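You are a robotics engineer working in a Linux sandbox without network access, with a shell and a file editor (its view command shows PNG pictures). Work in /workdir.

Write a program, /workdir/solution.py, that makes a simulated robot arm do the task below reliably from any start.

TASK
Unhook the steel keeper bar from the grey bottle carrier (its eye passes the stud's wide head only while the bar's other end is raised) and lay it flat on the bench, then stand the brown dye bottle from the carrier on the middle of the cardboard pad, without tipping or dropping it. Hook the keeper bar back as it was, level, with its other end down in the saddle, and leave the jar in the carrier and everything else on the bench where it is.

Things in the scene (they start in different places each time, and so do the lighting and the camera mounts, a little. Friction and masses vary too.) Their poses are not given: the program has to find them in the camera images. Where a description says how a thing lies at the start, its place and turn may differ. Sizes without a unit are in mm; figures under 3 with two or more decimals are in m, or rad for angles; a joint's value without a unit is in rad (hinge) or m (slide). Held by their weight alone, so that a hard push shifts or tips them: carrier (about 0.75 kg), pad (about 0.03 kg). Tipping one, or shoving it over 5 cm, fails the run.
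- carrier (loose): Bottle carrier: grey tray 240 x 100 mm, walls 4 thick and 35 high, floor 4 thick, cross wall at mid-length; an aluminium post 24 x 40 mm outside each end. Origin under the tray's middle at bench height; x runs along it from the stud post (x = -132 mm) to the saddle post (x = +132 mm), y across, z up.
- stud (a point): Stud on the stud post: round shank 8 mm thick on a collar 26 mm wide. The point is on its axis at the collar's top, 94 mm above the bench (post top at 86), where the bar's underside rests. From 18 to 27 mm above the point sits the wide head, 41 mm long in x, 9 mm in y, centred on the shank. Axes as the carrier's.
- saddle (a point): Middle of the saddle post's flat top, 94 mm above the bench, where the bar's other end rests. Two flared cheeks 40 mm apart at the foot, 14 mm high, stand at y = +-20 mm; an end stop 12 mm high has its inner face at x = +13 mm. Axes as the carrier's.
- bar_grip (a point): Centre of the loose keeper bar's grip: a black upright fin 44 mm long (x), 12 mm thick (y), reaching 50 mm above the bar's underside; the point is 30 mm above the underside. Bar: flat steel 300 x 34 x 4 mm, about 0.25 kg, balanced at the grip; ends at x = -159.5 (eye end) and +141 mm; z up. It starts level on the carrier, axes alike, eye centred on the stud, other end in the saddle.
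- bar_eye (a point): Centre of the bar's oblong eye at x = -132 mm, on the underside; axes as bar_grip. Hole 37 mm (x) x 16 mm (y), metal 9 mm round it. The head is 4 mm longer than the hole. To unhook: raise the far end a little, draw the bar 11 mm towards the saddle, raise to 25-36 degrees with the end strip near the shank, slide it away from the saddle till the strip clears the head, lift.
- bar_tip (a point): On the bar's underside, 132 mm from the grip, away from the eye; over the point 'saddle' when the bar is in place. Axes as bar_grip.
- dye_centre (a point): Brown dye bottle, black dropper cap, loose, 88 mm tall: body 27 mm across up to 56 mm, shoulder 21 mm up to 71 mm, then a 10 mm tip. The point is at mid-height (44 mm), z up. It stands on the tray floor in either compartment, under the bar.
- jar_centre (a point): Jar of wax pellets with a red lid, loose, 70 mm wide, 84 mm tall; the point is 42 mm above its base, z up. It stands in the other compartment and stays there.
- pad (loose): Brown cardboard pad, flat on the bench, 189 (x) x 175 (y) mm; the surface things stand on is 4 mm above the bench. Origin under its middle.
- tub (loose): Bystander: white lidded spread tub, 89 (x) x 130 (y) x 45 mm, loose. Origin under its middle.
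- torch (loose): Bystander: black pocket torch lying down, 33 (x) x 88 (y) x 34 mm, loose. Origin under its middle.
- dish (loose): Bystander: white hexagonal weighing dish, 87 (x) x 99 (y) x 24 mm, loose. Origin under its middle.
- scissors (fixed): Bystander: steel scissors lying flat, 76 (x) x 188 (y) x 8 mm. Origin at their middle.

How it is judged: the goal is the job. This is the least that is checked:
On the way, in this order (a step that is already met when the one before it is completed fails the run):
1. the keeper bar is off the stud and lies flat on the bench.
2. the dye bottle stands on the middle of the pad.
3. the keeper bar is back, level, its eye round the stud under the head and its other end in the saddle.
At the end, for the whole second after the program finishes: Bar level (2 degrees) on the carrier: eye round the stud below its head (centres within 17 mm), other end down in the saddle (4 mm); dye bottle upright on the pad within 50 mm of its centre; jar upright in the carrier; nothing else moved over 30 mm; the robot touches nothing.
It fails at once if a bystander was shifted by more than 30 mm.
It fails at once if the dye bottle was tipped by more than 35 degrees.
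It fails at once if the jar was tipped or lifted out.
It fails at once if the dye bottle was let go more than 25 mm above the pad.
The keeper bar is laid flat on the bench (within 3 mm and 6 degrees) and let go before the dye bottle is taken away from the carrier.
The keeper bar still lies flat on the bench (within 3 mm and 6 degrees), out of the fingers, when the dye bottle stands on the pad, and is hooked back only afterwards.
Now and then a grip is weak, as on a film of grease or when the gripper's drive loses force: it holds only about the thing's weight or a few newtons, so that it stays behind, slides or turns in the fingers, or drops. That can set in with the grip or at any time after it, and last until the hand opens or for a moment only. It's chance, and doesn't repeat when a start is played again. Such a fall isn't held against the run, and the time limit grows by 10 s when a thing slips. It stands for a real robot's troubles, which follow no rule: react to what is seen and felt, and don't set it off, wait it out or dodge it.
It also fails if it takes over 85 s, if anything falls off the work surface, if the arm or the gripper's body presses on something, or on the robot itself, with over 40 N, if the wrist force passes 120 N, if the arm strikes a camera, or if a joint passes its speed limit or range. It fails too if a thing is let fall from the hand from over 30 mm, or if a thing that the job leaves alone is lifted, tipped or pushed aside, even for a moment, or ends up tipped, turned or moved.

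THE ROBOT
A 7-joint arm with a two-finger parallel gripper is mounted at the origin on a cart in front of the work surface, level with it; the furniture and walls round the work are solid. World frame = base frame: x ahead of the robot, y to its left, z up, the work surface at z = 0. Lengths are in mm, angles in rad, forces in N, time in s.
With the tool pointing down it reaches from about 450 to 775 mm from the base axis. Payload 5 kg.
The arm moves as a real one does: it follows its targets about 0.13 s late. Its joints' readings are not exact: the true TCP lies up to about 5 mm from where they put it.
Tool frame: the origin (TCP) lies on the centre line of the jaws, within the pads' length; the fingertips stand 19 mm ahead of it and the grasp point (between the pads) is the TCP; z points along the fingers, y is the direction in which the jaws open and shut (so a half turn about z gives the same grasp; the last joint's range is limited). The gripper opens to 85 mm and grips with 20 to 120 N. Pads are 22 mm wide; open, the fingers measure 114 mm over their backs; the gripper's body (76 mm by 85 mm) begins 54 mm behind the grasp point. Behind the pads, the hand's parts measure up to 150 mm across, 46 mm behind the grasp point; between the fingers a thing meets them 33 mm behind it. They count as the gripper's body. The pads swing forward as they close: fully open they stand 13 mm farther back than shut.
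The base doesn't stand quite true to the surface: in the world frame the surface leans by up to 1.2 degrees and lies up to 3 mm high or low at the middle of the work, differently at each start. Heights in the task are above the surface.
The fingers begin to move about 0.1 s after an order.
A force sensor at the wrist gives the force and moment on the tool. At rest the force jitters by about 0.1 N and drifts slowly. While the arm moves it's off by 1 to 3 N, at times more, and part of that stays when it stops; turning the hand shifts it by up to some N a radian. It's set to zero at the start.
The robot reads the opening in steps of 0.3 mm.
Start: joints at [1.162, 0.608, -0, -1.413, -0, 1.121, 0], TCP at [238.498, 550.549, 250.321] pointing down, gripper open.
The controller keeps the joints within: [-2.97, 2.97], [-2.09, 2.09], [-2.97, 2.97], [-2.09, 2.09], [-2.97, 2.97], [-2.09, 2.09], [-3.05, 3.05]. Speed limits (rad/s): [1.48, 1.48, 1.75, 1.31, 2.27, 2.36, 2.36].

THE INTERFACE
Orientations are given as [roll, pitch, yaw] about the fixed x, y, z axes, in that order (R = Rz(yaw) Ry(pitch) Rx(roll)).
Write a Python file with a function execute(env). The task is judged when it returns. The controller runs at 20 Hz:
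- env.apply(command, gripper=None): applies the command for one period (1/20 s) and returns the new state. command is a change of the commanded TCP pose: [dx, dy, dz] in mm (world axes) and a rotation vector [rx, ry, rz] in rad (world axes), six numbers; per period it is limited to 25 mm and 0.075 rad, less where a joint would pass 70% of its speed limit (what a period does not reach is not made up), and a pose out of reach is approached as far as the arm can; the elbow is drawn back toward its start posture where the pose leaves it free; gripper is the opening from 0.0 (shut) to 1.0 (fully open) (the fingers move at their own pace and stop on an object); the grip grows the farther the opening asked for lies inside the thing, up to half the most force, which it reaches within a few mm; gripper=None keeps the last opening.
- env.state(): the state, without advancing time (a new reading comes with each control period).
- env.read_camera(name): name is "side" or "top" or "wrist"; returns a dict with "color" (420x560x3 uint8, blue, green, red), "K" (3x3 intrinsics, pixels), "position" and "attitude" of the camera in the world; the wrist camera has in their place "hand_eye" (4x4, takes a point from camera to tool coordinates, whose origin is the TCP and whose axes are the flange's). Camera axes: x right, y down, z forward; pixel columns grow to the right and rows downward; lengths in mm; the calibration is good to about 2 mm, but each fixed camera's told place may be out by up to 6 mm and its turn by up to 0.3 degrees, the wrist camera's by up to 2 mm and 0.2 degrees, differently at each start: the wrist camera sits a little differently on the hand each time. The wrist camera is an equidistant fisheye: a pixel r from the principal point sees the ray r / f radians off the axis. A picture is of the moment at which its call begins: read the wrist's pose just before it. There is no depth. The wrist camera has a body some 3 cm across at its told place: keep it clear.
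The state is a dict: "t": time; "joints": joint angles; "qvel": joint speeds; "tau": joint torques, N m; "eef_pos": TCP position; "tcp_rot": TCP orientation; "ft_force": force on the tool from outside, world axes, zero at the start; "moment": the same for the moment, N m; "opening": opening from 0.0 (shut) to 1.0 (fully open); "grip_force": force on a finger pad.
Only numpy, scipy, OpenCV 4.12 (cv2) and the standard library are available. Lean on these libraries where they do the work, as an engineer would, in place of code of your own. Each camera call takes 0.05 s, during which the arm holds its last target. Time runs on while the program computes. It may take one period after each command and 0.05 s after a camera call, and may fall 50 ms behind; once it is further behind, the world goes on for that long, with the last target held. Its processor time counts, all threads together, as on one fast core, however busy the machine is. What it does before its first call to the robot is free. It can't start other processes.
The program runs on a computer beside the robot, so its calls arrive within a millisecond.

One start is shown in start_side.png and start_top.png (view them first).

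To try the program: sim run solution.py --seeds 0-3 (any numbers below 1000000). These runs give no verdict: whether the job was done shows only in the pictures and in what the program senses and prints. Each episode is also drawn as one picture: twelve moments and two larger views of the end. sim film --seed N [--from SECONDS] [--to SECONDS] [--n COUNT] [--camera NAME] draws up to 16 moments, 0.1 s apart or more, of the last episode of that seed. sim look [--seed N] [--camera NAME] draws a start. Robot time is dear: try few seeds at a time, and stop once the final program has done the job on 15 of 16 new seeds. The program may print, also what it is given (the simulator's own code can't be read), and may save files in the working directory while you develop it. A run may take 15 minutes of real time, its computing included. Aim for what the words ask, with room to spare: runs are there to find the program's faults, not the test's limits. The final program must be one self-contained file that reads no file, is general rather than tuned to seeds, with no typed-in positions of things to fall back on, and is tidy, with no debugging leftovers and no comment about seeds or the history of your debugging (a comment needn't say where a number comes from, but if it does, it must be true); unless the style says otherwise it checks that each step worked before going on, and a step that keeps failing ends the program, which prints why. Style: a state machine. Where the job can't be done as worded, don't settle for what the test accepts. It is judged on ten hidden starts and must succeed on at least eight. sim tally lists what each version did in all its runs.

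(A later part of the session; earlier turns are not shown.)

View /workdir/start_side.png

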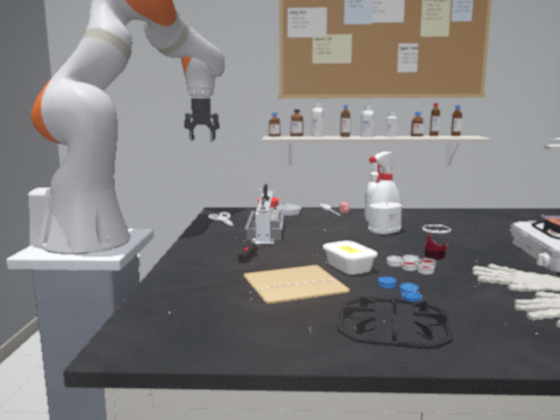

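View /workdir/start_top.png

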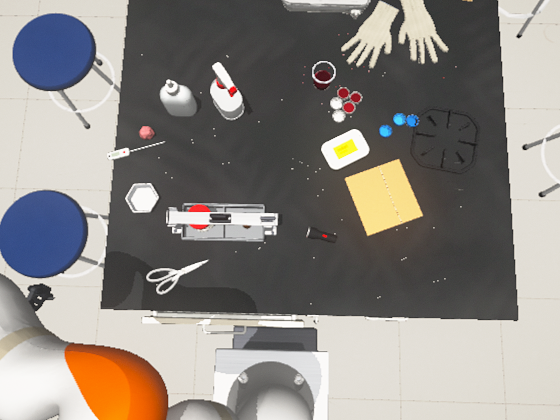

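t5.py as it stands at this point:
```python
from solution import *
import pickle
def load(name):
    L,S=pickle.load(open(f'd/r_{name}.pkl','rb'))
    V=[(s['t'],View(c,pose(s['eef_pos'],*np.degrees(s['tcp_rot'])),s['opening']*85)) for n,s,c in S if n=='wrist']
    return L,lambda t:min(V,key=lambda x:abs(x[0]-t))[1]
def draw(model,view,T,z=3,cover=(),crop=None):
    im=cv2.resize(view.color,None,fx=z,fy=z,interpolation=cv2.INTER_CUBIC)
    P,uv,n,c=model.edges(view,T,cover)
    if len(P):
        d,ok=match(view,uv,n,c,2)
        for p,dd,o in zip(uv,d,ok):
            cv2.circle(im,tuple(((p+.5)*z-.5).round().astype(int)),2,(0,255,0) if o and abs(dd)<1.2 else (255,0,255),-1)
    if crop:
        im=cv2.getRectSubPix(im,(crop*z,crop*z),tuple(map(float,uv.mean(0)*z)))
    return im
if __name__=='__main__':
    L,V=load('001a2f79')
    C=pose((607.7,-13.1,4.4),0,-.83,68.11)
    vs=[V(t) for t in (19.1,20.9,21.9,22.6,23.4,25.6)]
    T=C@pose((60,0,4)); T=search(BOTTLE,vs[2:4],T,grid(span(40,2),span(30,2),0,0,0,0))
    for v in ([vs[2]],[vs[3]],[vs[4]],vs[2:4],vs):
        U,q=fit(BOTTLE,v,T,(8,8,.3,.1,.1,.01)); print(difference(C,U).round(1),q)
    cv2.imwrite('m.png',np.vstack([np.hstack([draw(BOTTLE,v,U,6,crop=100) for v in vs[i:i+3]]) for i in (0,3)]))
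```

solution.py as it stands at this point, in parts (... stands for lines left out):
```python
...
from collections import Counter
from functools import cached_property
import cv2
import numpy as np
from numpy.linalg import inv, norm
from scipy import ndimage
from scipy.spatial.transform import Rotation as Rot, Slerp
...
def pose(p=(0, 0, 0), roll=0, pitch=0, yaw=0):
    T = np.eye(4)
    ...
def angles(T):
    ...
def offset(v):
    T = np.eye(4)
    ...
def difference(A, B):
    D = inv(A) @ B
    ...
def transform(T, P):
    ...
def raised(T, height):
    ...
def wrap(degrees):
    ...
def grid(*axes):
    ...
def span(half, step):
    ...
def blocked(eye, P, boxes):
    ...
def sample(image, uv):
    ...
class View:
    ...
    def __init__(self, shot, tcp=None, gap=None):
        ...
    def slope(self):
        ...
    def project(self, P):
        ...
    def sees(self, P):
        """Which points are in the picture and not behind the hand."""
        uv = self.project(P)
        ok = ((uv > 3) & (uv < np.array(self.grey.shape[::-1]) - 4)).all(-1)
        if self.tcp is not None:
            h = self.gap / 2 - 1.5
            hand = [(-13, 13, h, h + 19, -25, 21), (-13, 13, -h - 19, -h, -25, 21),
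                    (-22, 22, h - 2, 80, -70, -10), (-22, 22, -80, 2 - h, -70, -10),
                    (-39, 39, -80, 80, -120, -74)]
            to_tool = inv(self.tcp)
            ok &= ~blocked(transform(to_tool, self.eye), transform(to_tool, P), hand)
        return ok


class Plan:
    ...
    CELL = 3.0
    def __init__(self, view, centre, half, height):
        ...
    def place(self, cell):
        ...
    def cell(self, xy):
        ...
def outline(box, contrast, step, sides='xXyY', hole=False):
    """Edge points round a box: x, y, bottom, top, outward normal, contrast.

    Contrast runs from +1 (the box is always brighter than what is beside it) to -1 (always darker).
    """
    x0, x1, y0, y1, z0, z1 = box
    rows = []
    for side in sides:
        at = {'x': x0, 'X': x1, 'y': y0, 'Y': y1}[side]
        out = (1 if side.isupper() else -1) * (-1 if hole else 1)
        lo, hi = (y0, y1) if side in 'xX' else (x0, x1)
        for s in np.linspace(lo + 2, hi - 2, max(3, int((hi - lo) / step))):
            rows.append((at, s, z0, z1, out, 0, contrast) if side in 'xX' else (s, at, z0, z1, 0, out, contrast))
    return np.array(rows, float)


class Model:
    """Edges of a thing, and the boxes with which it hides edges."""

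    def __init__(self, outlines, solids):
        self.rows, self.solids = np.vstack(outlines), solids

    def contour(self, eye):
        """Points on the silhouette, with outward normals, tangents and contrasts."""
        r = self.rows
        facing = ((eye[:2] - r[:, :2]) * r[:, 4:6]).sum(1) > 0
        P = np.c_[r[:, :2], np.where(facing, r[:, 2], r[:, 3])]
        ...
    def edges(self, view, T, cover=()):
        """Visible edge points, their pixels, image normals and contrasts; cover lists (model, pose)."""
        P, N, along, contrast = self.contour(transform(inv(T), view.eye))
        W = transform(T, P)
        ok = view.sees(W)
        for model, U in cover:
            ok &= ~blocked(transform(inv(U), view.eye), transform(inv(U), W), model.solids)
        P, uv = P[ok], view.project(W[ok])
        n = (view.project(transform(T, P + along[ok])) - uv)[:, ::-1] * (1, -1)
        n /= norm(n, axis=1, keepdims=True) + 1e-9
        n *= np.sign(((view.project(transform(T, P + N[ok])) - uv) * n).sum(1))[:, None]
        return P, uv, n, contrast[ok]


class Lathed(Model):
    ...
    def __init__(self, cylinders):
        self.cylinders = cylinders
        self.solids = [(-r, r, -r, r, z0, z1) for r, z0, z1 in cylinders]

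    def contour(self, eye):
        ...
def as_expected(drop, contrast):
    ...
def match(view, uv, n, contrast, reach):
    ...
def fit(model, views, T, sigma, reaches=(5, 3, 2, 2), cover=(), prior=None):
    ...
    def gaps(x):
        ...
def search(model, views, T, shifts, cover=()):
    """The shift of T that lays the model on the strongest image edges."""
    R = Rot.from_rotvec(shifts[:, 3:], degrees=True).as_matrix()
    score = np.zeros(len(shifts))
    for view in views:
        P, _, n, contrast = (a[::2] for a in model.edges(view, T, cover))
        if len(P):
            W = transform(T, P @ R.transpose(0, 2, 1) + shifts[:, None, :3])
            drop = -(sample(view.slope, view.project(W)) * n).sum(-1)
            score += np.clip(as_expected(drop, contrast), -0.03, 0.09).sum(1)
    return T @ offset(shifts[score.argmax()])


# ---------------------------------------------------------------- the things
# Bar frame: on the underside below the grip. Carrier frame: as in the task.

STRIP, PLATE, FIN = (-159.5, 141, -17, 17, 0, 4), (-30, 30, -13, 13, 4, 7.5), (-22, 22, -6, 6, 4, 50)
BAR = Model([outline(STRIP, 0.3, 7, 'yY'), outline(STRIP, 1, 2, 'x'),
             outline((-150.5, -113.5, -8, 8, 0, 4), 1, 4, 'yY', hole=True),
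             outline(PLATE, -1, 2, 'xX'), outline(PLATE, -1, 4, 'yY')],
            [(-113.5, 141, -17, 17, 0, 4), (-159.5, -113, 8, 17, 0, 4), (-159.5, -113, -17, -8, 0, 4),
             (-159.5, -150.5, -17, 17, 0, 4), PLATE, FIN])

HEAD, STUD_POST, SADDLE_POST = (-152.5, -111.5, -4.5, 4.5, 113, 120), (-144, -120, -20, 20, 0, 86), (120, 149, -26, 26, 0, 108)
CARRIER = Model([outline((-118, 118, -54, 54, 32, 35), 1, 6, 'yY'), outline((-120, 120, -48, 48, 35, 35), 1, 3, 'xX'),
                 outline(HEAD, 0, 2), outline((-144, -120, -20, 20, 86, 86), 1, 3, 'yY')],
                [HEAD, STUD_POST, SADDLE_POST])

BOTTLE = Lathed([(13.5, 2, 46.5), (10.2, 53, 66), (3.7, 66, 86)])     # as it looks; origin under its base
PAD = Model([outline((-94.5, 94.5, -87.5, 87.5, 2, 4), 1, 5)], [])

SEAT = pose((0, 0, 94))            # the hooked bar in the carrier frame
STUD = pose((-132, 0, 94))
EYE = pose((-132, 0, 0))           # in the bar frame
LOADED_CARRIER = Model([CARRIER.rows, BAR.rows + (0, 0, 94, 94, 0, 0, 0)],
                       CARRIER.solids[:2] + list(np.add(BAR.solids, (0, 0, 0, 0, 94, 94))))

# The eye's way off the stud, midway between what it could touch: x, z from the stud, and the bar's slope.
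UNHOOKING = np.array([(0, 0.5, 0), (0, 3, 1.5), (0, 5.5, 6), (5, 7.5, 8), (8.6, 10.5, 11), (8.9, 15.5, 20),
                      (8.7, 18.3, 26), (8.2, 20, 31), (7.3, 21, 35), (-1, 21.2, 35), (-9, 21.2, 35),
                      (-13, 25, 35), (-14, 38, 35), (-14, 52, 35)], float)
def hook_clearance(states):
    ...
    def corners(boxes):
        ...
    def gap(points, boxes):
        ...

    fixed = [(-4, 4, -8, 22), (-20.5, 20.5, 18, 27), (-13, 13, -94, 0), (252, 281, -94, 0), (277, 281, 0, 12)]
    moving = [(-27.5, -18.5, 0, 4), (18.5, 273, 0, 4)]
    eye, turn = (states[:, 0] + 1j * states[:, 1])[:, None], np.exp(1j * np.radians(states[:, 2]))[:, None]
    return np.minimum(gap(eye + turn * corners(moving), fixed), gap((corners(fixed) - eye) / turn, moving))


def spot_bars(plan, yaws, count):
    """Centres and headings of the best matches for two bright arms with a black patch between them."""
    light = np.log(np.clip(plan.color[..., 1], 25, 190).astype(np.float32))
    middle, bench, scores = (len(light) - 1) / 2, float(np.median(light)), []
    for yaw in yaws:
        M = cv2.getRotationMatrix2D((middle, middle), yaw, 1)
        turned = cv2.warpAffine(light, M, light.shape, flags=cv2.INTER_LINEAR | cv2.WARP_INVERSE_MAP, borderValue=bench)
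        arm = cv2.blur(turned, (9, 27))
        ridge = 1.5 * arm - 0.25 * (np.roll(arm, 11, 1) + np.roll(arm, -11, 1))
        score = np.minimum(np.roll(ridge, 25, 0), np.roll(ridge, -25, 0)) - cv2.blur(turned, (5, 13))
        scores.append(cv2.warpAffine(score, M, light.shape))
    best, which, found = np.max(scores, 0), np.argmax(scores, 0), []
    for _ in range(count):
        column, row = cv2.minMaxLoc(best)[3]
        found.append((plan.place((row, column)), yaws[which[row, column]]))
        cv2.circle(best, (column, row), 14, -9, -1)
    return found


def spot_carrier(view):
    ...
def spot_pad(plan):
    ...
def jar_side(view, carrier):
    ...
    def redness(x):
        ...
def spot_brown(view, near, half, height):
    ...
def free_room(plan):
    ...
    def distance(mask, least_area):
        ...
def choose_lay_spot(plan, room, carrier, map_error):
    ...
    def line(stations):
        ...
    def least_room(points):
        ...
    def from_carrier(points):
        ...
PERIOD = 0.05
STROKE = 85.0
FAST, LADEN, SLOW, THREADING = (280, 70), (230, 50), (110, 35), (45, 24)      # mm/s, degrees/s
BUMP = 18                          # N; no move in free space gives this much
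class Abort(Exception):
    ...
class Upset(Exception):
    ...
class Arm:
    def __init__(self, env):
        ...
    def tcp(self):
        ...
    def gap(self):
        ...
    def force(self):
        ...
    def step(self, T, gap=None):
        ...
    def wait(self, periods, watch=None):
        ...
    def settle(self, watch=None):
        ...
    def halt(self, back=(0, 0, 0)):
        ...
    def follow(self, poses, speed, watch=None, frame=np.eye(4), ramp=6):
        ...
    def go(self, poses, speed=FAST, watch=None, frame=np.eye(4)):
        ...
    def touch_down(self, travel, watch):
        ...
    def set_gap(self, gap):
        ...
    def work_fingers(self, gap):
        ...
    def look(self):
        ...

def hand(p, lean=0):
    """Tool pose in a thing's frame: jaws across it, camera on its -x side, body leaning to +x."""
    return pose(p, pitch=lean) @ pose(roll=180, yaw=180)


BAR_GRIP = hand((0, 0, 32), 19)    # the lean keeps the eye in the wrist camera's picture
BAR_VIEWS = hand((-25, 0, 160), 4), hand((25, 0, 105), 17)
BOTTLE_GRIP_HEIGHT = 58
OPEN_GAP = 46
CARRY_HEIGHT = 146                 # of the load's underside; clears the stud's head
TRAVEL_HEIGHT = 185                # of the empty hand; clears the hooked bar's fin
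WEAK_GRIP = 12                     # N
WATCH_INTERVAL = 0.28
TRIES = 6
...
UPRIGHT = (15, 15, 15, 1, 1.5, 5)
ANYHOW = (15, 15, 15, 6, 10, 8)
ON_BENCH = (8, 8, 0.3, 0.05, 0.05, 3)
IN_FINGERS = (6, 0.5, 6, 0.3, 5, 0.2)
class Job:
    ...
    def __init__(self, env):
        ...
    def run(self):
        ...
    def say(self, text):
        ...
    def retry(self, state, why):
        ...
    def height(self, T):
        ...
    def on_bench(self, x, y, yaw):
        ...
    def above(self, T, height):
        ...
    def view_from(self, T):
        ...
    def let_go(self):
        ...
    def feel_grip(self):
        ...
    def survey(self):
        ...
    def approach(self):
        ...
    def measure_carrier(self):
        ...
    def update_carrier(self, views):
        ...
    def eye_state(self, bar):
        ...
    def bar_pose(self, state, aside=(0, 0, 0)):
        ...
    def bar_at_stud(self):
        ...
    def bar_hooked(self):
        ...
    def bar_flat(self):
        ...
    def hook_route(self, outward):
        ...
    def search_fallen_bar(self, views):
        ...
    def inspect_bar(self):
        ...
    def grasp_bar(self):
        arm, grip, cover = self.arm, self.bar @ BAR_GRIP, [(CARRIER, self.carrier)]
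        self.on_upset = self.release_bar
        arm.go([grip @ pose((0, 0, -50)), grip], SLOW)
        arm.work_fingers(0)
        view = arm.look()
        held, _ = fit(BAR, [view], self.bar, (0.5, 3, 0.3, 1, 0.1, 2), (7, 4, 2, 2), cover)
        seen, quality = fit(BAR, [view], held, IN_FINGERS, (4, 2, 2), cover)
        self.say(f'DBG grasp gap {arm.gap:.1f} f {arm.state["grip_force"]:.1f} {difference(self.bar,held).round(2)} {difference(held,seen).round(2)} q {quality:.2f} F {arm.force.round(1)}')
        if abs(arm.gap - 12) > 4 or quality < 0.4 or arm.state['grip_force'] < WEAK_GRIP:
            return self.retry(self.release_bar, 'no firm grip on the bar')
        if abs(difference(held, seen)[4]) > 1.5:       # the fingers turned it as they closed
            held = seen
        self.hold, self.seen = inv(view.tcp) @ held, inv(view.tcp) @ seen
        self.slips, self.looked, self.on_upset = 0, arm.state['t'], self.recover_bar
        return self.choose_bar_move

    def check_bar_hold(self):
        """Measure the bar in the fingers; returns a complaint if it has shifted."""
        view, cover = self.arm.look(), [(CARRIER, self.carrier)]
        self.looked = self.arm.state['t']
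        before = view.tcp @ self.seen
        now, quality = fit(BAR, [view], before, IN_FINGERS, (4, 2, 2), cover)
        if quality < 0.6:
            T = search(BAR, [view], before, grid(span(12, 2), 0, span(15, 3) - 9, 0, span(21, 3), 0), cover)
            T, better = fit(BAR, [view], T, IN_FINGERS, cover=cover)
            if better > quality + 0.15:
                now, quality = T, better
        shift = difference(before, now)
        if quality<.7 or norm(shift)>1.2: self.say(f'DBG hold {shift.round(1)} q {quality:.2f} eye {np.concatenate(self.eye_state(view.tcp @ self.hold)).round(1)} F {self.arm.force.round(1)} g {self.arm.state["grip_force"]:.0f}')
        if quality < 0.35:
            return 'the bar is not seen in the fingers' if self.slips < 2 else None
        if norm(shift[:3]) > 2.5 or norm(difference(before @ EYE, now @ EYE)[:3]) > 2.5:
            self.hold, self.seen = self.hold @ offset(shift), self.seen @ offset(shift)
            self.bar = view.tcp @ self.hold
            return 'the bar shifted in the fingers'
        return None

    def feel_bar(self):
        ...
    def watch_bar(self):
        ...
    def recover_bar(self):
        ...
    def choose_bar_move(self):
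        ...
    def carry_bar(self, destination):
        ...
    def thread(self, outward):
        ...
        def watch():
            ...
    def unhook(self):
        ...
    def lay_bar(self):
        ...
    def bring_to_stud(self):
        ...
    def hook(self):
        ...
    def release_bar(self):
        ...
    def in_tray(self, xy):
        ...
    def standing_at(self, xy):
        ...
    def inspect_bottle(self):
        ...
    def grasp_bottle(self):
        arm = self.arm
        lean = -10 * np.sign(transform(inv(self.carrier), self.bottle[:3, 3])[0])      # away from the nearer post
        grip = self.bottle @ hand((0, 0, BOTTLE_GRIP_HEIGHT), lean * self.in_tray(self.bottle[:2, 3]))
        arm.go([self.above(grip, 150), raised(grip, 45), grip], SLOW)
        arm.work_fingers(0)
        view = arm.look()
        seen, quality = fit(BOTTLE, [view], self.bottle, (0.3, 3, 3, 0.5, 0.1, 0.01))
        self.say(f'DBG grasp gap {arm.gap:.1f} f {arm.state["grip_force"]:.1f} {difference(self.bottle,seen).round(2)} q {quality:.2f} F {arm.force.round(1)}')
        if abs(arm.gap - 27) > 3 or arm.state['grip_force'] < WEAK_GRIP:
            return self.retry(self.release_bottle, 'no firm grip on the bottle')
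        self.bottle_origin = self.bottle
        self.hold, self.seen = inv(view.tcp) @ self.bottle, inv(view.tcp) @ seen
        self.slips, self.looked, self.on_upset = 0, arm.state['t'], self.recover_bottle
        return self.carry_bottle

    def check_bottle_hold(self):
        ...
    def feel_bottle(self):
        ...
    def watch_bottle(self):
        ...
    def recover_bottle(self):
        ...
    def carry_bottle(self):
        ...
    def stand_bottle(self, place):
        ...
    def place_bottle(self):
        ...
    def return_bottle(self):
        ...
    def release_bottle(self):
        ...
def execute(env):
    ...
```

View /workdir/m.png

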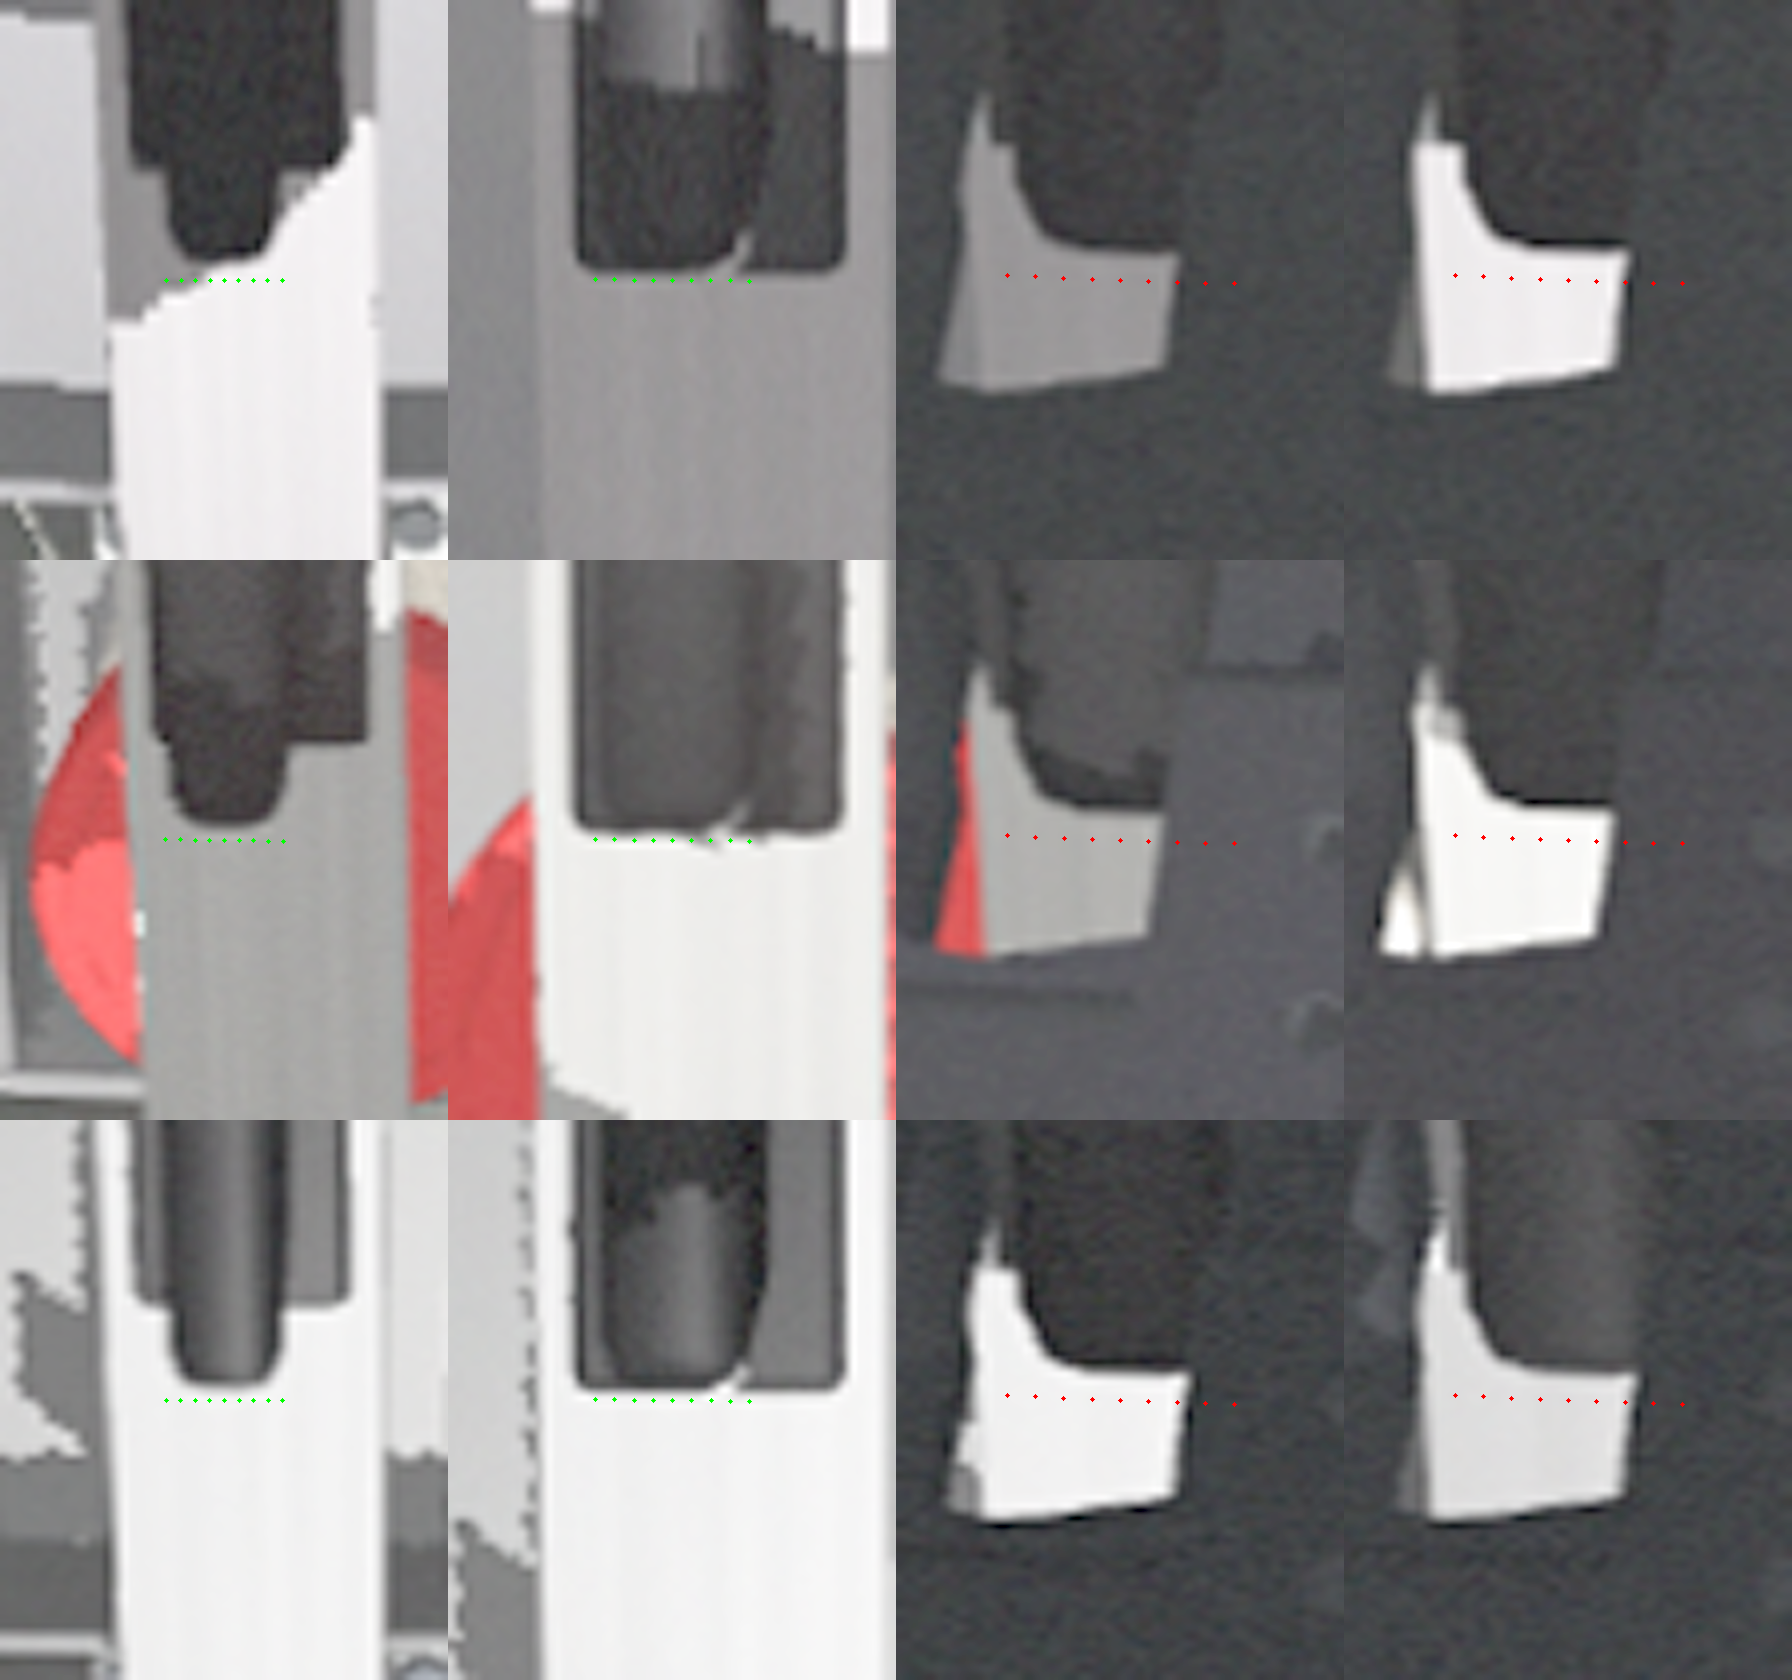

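```bash
cd /workdir; python3 - <<'E'
s=open('solution.py').read()
s=s.replace("(-22, 22, h - 2, 80, -70, -10), (-22, 22, -80, 2 - h, -70, -10),","(-18, 18, h + 2, 80, -70, -10), (-18, 18, -80, -2 - h, -70, -10),")
s=s.replace("outline(PLATE, -1, 2, 'xX'), outline(PLATE, -1, 4, 'yY')],","outline(PLATE, -1, 2, 'x'), outline(PLATE, -1, 4, 'XyY'),\n             outline((0, 21.6, -5, 5, 47.6, 47.6), -1, 0.7, 'X')],       # the fin's rounded top corner")
s=s.replace("(-22, 22, -6, 6, 4, 50)","(-22, 22, -6, 6, 4, 47)")
s=s.replace('''    """Edges of a thing, and the boxes with which it hides edges."""

    def __init__(self, outlines, solids):
        self.rows, self.solids = np.vstack(outlines), solids
''','''    """Edges of a thing, the boxes with which it hides edges, and those that drown edges seen against them."""

    def __init__(self, outlines, solids, backdrops=()):
        self.rows, self.solids, self.backdrops = np.vstack(outlines), solids, backdrops
''')
s=s.replace('''            ok &= ~blocked(transform(inv(U), view.eye), transform(inv(U), W), model.solids)
''','''            eye, Q = transform(inv(U), view.eye), transform(inv(U), W)
            ok &= ~blocked(eye, Q, model.solids) & ~blocked(eye, eye + 5 * (Q - eye), model.backdrops)
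''')
s=s.replace("        self.cylinders = cylinders\n","        self.cylinders, self.backdrops = cylinders, ()\n")
s=s.replace("[HEAD, STUD_POST, SADDLE_POST])","[HEAD, STUD_POST, SADDLE_POST],\n                [(-152, -112, -36, 36, 0, 8), (-147, -117, -23, 23, 0, 86)])       # the stud post is as grey as the bar")
s=s.replace("hand((25, 0, 105), 17)","hand((10, 0, 105), 17)")
s=s.replace("        if norm(shift[:3]) > 2.5 or norm(difference(before @ EYE, now @ EYE)[:3]) > 2.5:\n","""        marks = [view.project(transform(T, GRIP_MARKS))[:, 1] for T in (before, now)]
        travel = max(norm(shift[:3]), norm((now @ EYE - before @ EYE)[:3, 3]))
        if travel > 2.2 and np.abs(marks[1] - marks[0]).max() > 1:
""")
s=s.replace("LOADED_CARRIER = ","GRIP_MARKS = (-30, 0, 7.5), (21.6, 0, 47.6)      # black against the bar itself, so never mistaken\nLOADED_CARRIER = ",1)
s=s.replace("abs(arm.gap - 27) > 3 or","not 21 < arm.gap < 30 or")
open('solution.py','w').write(s)
E
cat > t8.py <<'E'
from t5 import *
for name,C,tg in (('001a1531',pose((524.9,-23,-1.3),-1.43,-.35,93.98),7.1),('001a5eda',pose((569.5,29.8,.6),.76,-.38,110.87),6.8),('001a889d',pose((528.7,-13.3,-.6),.14,-1.12,71.41),7.0)):
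    L,V=load(name); C0=C
    C,q=fit(LOADED_CARRIER,[V(3.5),V(4.7)],C,UPRIGHT,prior=pose(C[:3,3],yaw=angles(C)[2])); cover=[(CARRIER,C)]
    v0=V(tg); T,q=fit(BAR,[v0],C@SEAT,(0.5, 3, 0.3, 1, 0.1, 2),cover=cover); S,q=fit(BAR,[v0],T,IN_FINGERS,cover=cover); H=inv(v0.tcp)@S
    print(name,difference(C0,C).round(1),difference(T,S).round(1),q)
    for t in np.arange(tg+.3,12.2 if tg!=7 else 15,.3):
        v=V(t); b=v.tcp@H; n,q=fit(BAR,[v],b,IN_FINGERS,(4,2,2),cover)
        m=[v.project(transform(T,GRIP_MARKS))[:,1] for T in (b,n)]
        print('  ',round(t,1),difference(b,n).round(1)[[0,2,4]],round(q,2),(m[1]-m[0]).round(1),norm((n@EYE-b@EYE)[:3,3]).round(1))
E
python3 t8.py
```

```text
001a1531 [-0.  -0.1 -0.1 -0.   0.  -0. ] [ 0.  -0.1 -1.8  0.   0.7 -0. ] 0.918918918918919
   7.4 [ 0.  -0.4  0.1] 0.95 [ 0.  -0.2] 0.1
   7.7 [-0.   0.1 -0.1] 0.92 [-0.  0.] 0.0
   8.0 [-0.   0.4 -0.2] 0.92 [-0.   0.2] 0.1
   8.3 [-0.   0.4 -0.1] 0.89 [-0.   0.2] 0.1
   8.6 [-0.   0.6 -0.2] 0.89 [-0.   0.3] 0.1
   8.9 [-0.   0.7 -0.3] 1.0 [-0.   0.3] 0.1
   9.2 [-0.   0.7 -0.2] 0.97 [-0.   0.3] 0.1
   9.5 [-0.   0.9 -0.3] 0.98 [-0.   0.4] 0.2
   9.8 [-0.   1.  -0.3] 0.95 [-0.   0.5] 0.2
   10.1 [-0.2 -0.2  1.4] 0.95 [0.1 1.3] 3.1
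   10.4 [-0.2 -0.2  1.4] 0.95 [0.1 1.3] 3.1
   10.7 [-0.2 -0.2  1.5] 0.95 [0.1 1.4] 3.3
   11.0 [-0.2 -0.2  1.5] 0.95 [0.1 1.4] 3.3
   11.3 [-0.   1.  -0.5] 0.9 [-0.1  0.3] 0.2
   11.6 [-0.   1.1 -0.5] 0.9 [-0.1  0.3] 0.2
   11.9 [-0.   1.1 -0.5] 0.9 [-0.1  0.3] 0.2
001a5eda [ 0.  -0.   0.  -0.   0.1 -0. ] [ 0.  -0.2 -1.8  0.   0.7 -0. ] 0.95
   7.1 [ 0.  -0.3  0.1] 0.95 [ 0.  -0.1] 0.1
   7.4 [-0.  -0.2  0.1] 0.92 [-0.  -0.1] 0.0
   7.7 [-0.  -0.2  0. ] 0.97 [-0.1 -0.2] 0.1
   8.0 [-0.1 -0.1 -0. ] 1.0 [-0.1 -0.3] 0.1
   8.3 [-0.1 -0.3  0.1] 1.0 [-0.2 -0.4] 0.2
   8.6 [-0.1  0.5 -0.2] 0.97 [-0.2 -0.1] 0.2
   8.9 [-0.1  0.5 -0.3] 0.97 [-0.3 -0.1] 0.2
   9.2 [-0.1  0.7 -0.3] 0.95 [-0.2  0.1] 0.1
   9.5 [-0.1  0.5 -0.2] 0.86 [-0.2 -0. ] 0.1
   9.8 [-0.1  0.9 -0.7] 0.91 [-0.2 -0.2] 0.8
   10.1 [-0.1  0.9 -0.7] 0.91 [-0.2 -0.2] 0.8
   10.4 [-0.1  0.9 -0.9] 0.86 [-0.2 -0.4] 1.1
   10.7 [-0.1  0.9 -0.9] 0.86 [-0.2 -0.4] 1.1
   11.0 [-0.1  0.8 -0.5] 0.86 [-0.2 -0.1] 0.5
   11.3 [-0.1  0.8 -0.6] 0.86 [-0.2 -0.1] 0.6
   11.6 [-0.1  0.8 -0.5] 0.86 [-0.2 -0. ] 0.4
   11.9 [-0.1  1.  -0.9] 0.82 [-0.3 -0.3] 1.0
001a889d [-0.1 -0.   0.1 -0.   0.1 -0. ] [ 0.1 -0.1 -0.7  0.   0.4 -0. ] 1.0
   7.3 [ 0.  -0.6  0.2] 1.0 [ 0.  -0.2] 0.0
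   7.6 [ 0.  -0.9  0.3] 1.0 [ 0.  -0.4] 0.1
   7.9 [ 0.  -0.8  0.3] 1.0 [ 0.  -0.4] 0.1
   8.2 [ 0.  -0.6  0.2] 1.0 [ 0.  -0.3] 0.1
   8.5 [ 0.  -0.5  0.2] 1.0 [ 0.  -0.2] 0.1
   8.8 [-0.  -1.1  0.4] 0.94 [-0.1 -0.6] 0.2
   9.1 [-0.  -1.8  0.7] 0.97 [-0.1 -0.9] 0.3
   9.4 [-0.  -2.   0.8] 0.95 [-0.1 -1.1] 0.3
   9.7 [-0.1 -2.   0.8] 0.95 [-0.2 -1.2] 0.4
   10.0 [-0.2 -1.5  1.6] 0.89 [-0.1  0.1] 2.2
   10.3 [-0.1 -1.2  0.4] 0.95 [-0.3 -0.9] 0.3
   10.6 [-0.1 -0.9  0.3] 0.95 [-0.3 -0.8] 0.2
   10.9 [-0.1 -0.9  0.3] 0.93 [-0.3 -0.8] 0.2
   11.2 [-0.1 -1.2  0.4] 0.93 [-0.3 -0.9] 0.3
   11.5 [-0.1 -0.9  0.3] 0.98 [-0.3 -0.8] 0.2
   11.8 [-0.1 -1.6  0.6] 0.94 [-0.2 -1. ] 0.3
   12.1 [ 0.  -0.7  0.3] 0.97 [ 0.  -0.3] 0.2
   12.4 [ 0.  -1.   0.4] 0.97 [ 0.  -0.5] 0.2
   12.7 [ 0.  -1.3  0.5] 0.98 [ 0.1 -0.5] 0.2
   13.0 [ 0.  -1.   0.4] 1.0 [ 0.  -0.4] 0.1
   13.3 [ 0.  -1.2  0.5] 1.0 [ 0.1 -0.5] 0.1
   13.6 [ 0.  -1.2  0.5] 1.0 [ 0.  -0.5] 0.1
   13.9 [ 0.  -0.9  0.4] 1.0 [ 0.1 -0.4] 0.1
   14.2 [ 0.  -0.9  0.4] 1.0 [ 0.  -0.4] 0.1
   14.5 [ 0.  -0.7  0.3] 1.0 [ 0.  -0.3] 0.1
   14.8 [ 0.  -0.7  0.3] 1.0 [ 0.  -0.3] 0.1
```

```bash
cd /workdir; python3 - <<'E'
s=open('solution.py').read()
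a=s.index("BAR = Model("); b=s.index("HEAD, STUD_POST")
s=s[:a]+'''BAR_SOLIDS = [(-113.5, 141, -17, 17, 0, 4), (-159.5, -113, 8, 17, 0, 4), (-159.5, -113, -17, -8, 0, 4),
              (-159.5, -150.5, -17, 17, 0, 4), PLATE, FIN]
GRIP_EDGES = [outline(PLATE, -1, 1.5, 'x'),                             # black against the bar itself
              outline((0, 21.6, -5, 5, 47.6, 47.6), -1, 0.5, 'X')]      # the fin's rounded top corner
BAR = Model(GRIP_EDGES + [outline(STRIP, 0.3, 7, 'yY'), outline(STRIP, 1, 2, 'x'), outline(PLATE, -1, 4, 'XyY'),
                          outline((-150.5, -113.5, -8, 8, 0, 4), 1, 4, 'yY', hole=True)], BAR_SOLIDS)
HELD_BAR = Model(GRIP_EDGES + [outline(STRIP, 0.3, 20, 'yY'), outline(STRIP, 1, 1.5, 'x'), outline(PLATE, -1, 8, 'yY')],
                 BAR_SOLIDS)

'''+s[b:]
s=s.replace("GRIP_MARKS = (-30, 0, 7.5), (21.6, 0, 47.6)      # black against the bar itself, so never mistaken\n","")
s=s.replace("(-152, -112, -36, 36, 0, 8)","(-162, -112, -38, 38, 0, 8)")
s=s.replace("def spot_bars(",'''def grip_unmoved(view, bar):
    """True if the two black edges at the bar's grip lie where this pose puts them."""
    for rows in GRIP_EDGES:
        _, uv, n, contrast = Model([rows], []).edges(view, bar)
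        if len(uv):
            d, found = match(view, uv, n, contrast, 3)
            if np.median(np.where(found, np.abs(d), 9)) > 0.9:
                return False
    return True


def spot_bars(''')
a=s.index("        now, quality = fit(BAR, [view], before"); b=s.index("            self.hold, self.seen = self.hold @ offset(shift)")
s=s[:a]+'''        if grip_unmoved(view, before):
            return None
        T = search(HELD_BAR, [view], before, grid(span(12, 1.5), 0, span(15, 2.5) - 10, 0, span(21, 1.5), 0), cover)
        (now, quality), (T, better) = (fit(HELD_BAR, [view], start, IN_FINGERS, cover=cover) for start in (before, T))
        if better > quality + 0.1:
            now, quality = T, better
        shift = difference(before, now)
        self.say(f'DBG hold {shift.round(1)} q {quality:.2f} eye {np.concatenate(self.eye_state(view.tcp @ self.hold)).round(1)} F {self.arm.force.round(1)} g {self.arm.state["grip_force"]:.0f}')
        if quality < 0.35:
            return 'the bar is not seen in the fingers' if self.slips < 2 else None
        if max(norm(shift[:3]), norm((now @ EYE - before @ EYE)[:3, 3])) > 2:
'''+s[b:]
s=s.replace("seen, quality = fit(BAR, [view], held, IN_FINGERS","seen, quality = fit(HELD_BAR, [view], held, IN_FINGERS")
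open('solution.py','w').write(s)
s=open('t8.py').read()
s=s.replace("fit(BAR,[v0],T","fit(HELD_BAR,[v0],T").replace("fit(BAR,[v],b","fit(HELD_BAR,[v],b").replace("m=[v.project(transform(T,GRIP_MARKS))[:,1] for T in (b,n)]","m=np.array([np.median(match(v,*Model([r],[]).edges(v,b)[1:],3)[0]) for r in GRIP_EDGES])").replace("(m[1]-m[0]).round(1)","m.round(1),grip_unmoved(v,b)")
open('t8.py','w').write(s)
E
python3 t8.py
```

```text
001a1531 [-0.  -0.1 -0.1 -0.   0.1 -0. ] [ 0.  -0.  -1.1  0.   0.4 -0. ] 0.9166666666666666
Traceback (most recent call last):
  File "/workdir/t8.py", line 9, in <module>
    m=np.array([np.median(match(v,*Model([r],[]).edges(v,b)[1:],3)[0]) for r in GRIP_EDGES])
                          ~~~~~^^^^^^^^^^^^^^^^^^^^^^^^^^^^^^^^^^^
  File "/workdir/solution.py", line 224, in match
    v = sum(sample(view.grey, line + k * aside) for k in (-1, 0, 1)) / 3
        ~~~^^^^^^^^^^^^^^^^^^^^^^^^^^^^^^^^^^^^^^^^^^^^^^^^^^^^^^^^^
  File "/workdir/solution.py", line 224, in <genexpr>
    v = sum(sample(view.grey, line + k * aside) for k in (-1, 0, 1)) / 3
            ~~~~~~^^^^^^^^^^^^^^^^^^^^^^^^^^^^^
  File "/workdir/solution.py", line 76, in sample
    out = cv2.remap(image, rows, None, cv2.INTER_LINEAR, borderMode=cv2.BORDER_REPLICATE)
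cv2.error: OpenCV(4.12.0) /io/opencv/modules/imgproc/src/imgwarp.cpp:1703: error: (-215:Assertion failed) !_map1.empty() in function 'remap'
```

```bash
cd /workdir; sed -i 's/(-39, 39, -80, 80, -120, -74)/(-38, 38, -80, 80, -120, -81)/' solution.py; python3 t8.py
```

```text
001a1531 [-0.  -0.1 -0.1 -0.   0.1 -0. ] [ 0.  -0.  -0.5  0.   0.2 -0. ] 0.9166666666666666
   7.4 [-0.  0. -0.] 1.0 [-0.  0.] True 0.0
   7.7 [-0.   0.1 -0. ] 1.0 [-0.  0.] True 0.0
   8.0 [ 0.  -0.1  0. ] 0.86 [-0.  0.] True 0.0
   8.3 [-0.  -0.1  0.1] 0.86 [-0.  0.] True 0.1
   8.6 [-0. -0.  0.] 0.93 [-0.  0.] True 0.0
   8.9 [-0.  -0.1  0. ] 1.0 [-0.  0.] True 0.0
   9.2 [-0.  -0.2  0.1] 0.94 [-0.  -0.1] True 0.0
   9.5 [-0.  -0.2  0.1] 1.0 [-0.  -0.1] True 0.0
   9.8 [ 0.   0.3 -0.3] 1.0 [-0.  -0.1] True 0.5
   10.1 [-0.   0.  -0.1] 1.0 [-0.  -0.1] True 0.2
   10.4 [-0.   0.  -0.1] 1.0 [-0.  -0.1] True 0.2
   10.7 [-0.   0.2 -0.2] 1.0 [ 0.  -0.1] True 0.4
   11.0 [-0.   0.2 -0.2] 1.0 [ 0.  -0.1] True 0.4
   11.3 [-0.   0.5 -0.5] 0.93 [ 0.  -0.1] True 0.6
   11.6 [ 0.   0.2 -0.2] 1.0 [ 0.  -0.1] True 0.4
   11.9 [-0.   0.1 -0.2] 1.0 [ 0.  -0.1] True 0.4
001a5eda [ 0.  -0.   0.  -0.   0.1 -0. ] [ 0.1 -0.  -0.8  0.   0.4 -0. ] 1.0
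   7.1 [ 0.  -0.1  0. ] 1.0 [0. 0.] True 0.1
   7.4 [-0.   0.1 -0. ] 1.0 [0.1 0. ] True 0.0
   7.7 [-0.   0.1 -0.1] 1.0 [ 0.1 -0.1] True 0.1
   8.0 [-0.1  0.  -0.1] 1.0 [ 0.1 -0.2] True 0.1
   8.3 [-0.1  0.2 -0.1] 1.0 [ 0.1 -0.2] True 0.1
   8.6 [-0.1  0.2 -0.1] 1.0 [ 0.1 -0.2] True 0.1
   8.9 [-0.1  0.3 -0.2] 0.93 [ 0.1 -0.2] True 0.2
   9.2 [-0.1  0.1 -0.1] 1.0 [ 0.1 -0.2] True 0.1
   9.5 [-0.1  0.4 -0.4] 0.93 [ 0.1 -0.2] True 0.5
   9.8 [-0.1  0.5 -0.5] 0.93 [ 0.1 -0.3] True 0.6
   10.1 [-0.1  0.5 -0.5] 0.93 [ 0.1 -0.3] True 0.6
   10.4 [-0.1  0.6 -0.5] 0.93 [ 0.1 -0.3] True 0.7
   10.7 [-0.1  0.6 -0.5] 0.93 [ 0.1 -0.3] True 0.7
   11.0 [-0.1  0.6 -0.5] 0.93 [ 0.1 -0.3] True 0.7
   11.3 [-0.1  0.5 -0.5] 0.93 [ 0.1 -0.3] True 0.6
   11.6 [-0.1  0.5 -0.5] 0.93 [ 0.1 -0.3] True 0.6
   11.9 [-0.1  0.4 -0.4] 1.0 [ 0.1 -0.3] True 0.6
001a889d [-0.1 -0.   0.1  0.   0.1 -0. ] [ 0.1 -0.1 -1.   0.   0.6  0. ] 1.0
   7.3 [ 0.  -0.2  0.1] 1.0 [-0.1  0. ] True 0.0
   7.6 [ 0.  -0.1  0.1] 1.0 [-0.1  0. ] True 0.0
   7.9 [ 0.  -0.1  0.1] 1.0 [-0.1  0.1] True 0.0
   8.2 [ 0. -0. -0.] 1.0 [-0.1  0.1] True 0.0
   8.5 [ 0. -0.  0.] 1.0 [-0.1  0.1] True 0.0
   8.8 [-0.   0.1 -0. ] 0.93 [0.  0.1] True 0.0
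   9.1 [-0.   0.1 -0. ] 1.0 [0.1 0.1] True 0.1
   9.4 [-0.1  0.3 -0.1] 0.96 [0.1 0.1] True 0.1
   9.7 [-0.1  1.  -0.6] 1.0 [0.2 0.1] True 0.5
   10.0 [-0.1  0.4 -0.1] 1.0 [0.2 0.1] True 0.2
   10.3 [-0.1  0.5 -0.1] 1.0 [0.3 0.1] True 0.2
   10.6 [-0.1  0.6 -0.2] 0.93 [0.2 0.1] True 0.1
   10.9 [-0.1  0.6 -0.2] 1.0 [0.2 0.1] True 0.1
   11.2 [-0.1  0.5 -0.2] 0.94 [0.2 0.1] True 0.1
   11.5 [-0.1  0.5 -0.2] 0.94 [0.2 0.1] True 0.1
   11.8 [-0.1  0.3 -0.1] 1.0 [0.1 0.1] True 0.1
   12.1 [ 0. -0.  0.] 0.94 [-0.1  0.1] True 0.1
   12.4 [ 0.  -0.1  0. ] 1.0 [-0.1  0. ] True 0.0
   12.7 [ 0.  -0.2  0.1] 1.0 [-0.1  0.1] True 0.0
   13.0 [ 0.  -0.2  0.1] 1.0 [-0.1  0.1] True 0.0
   13.3 [ 0.  -0.2  0.1] 1.0 [-0.1  0.1] True 0.0
   13.6 [ 0.  -0.2  0.1] 1.0 [-0.1  0.1] True 0.0
   13.9 [ 0.  -0.2  0.1] 1.0 [-0.1  0.1] True 0.0
   14.2 [ 0.  -0.3  0.1] 1.0 [-0.1  0. ] True 0.0
   14.5 [ 0.  -0.2  0.1] 1.0 [-0.1  0. ] True 0.0
   14.8 [ 0.  -0.3  0.1] 1.0 [-0.1  0. ] True 0.0
```

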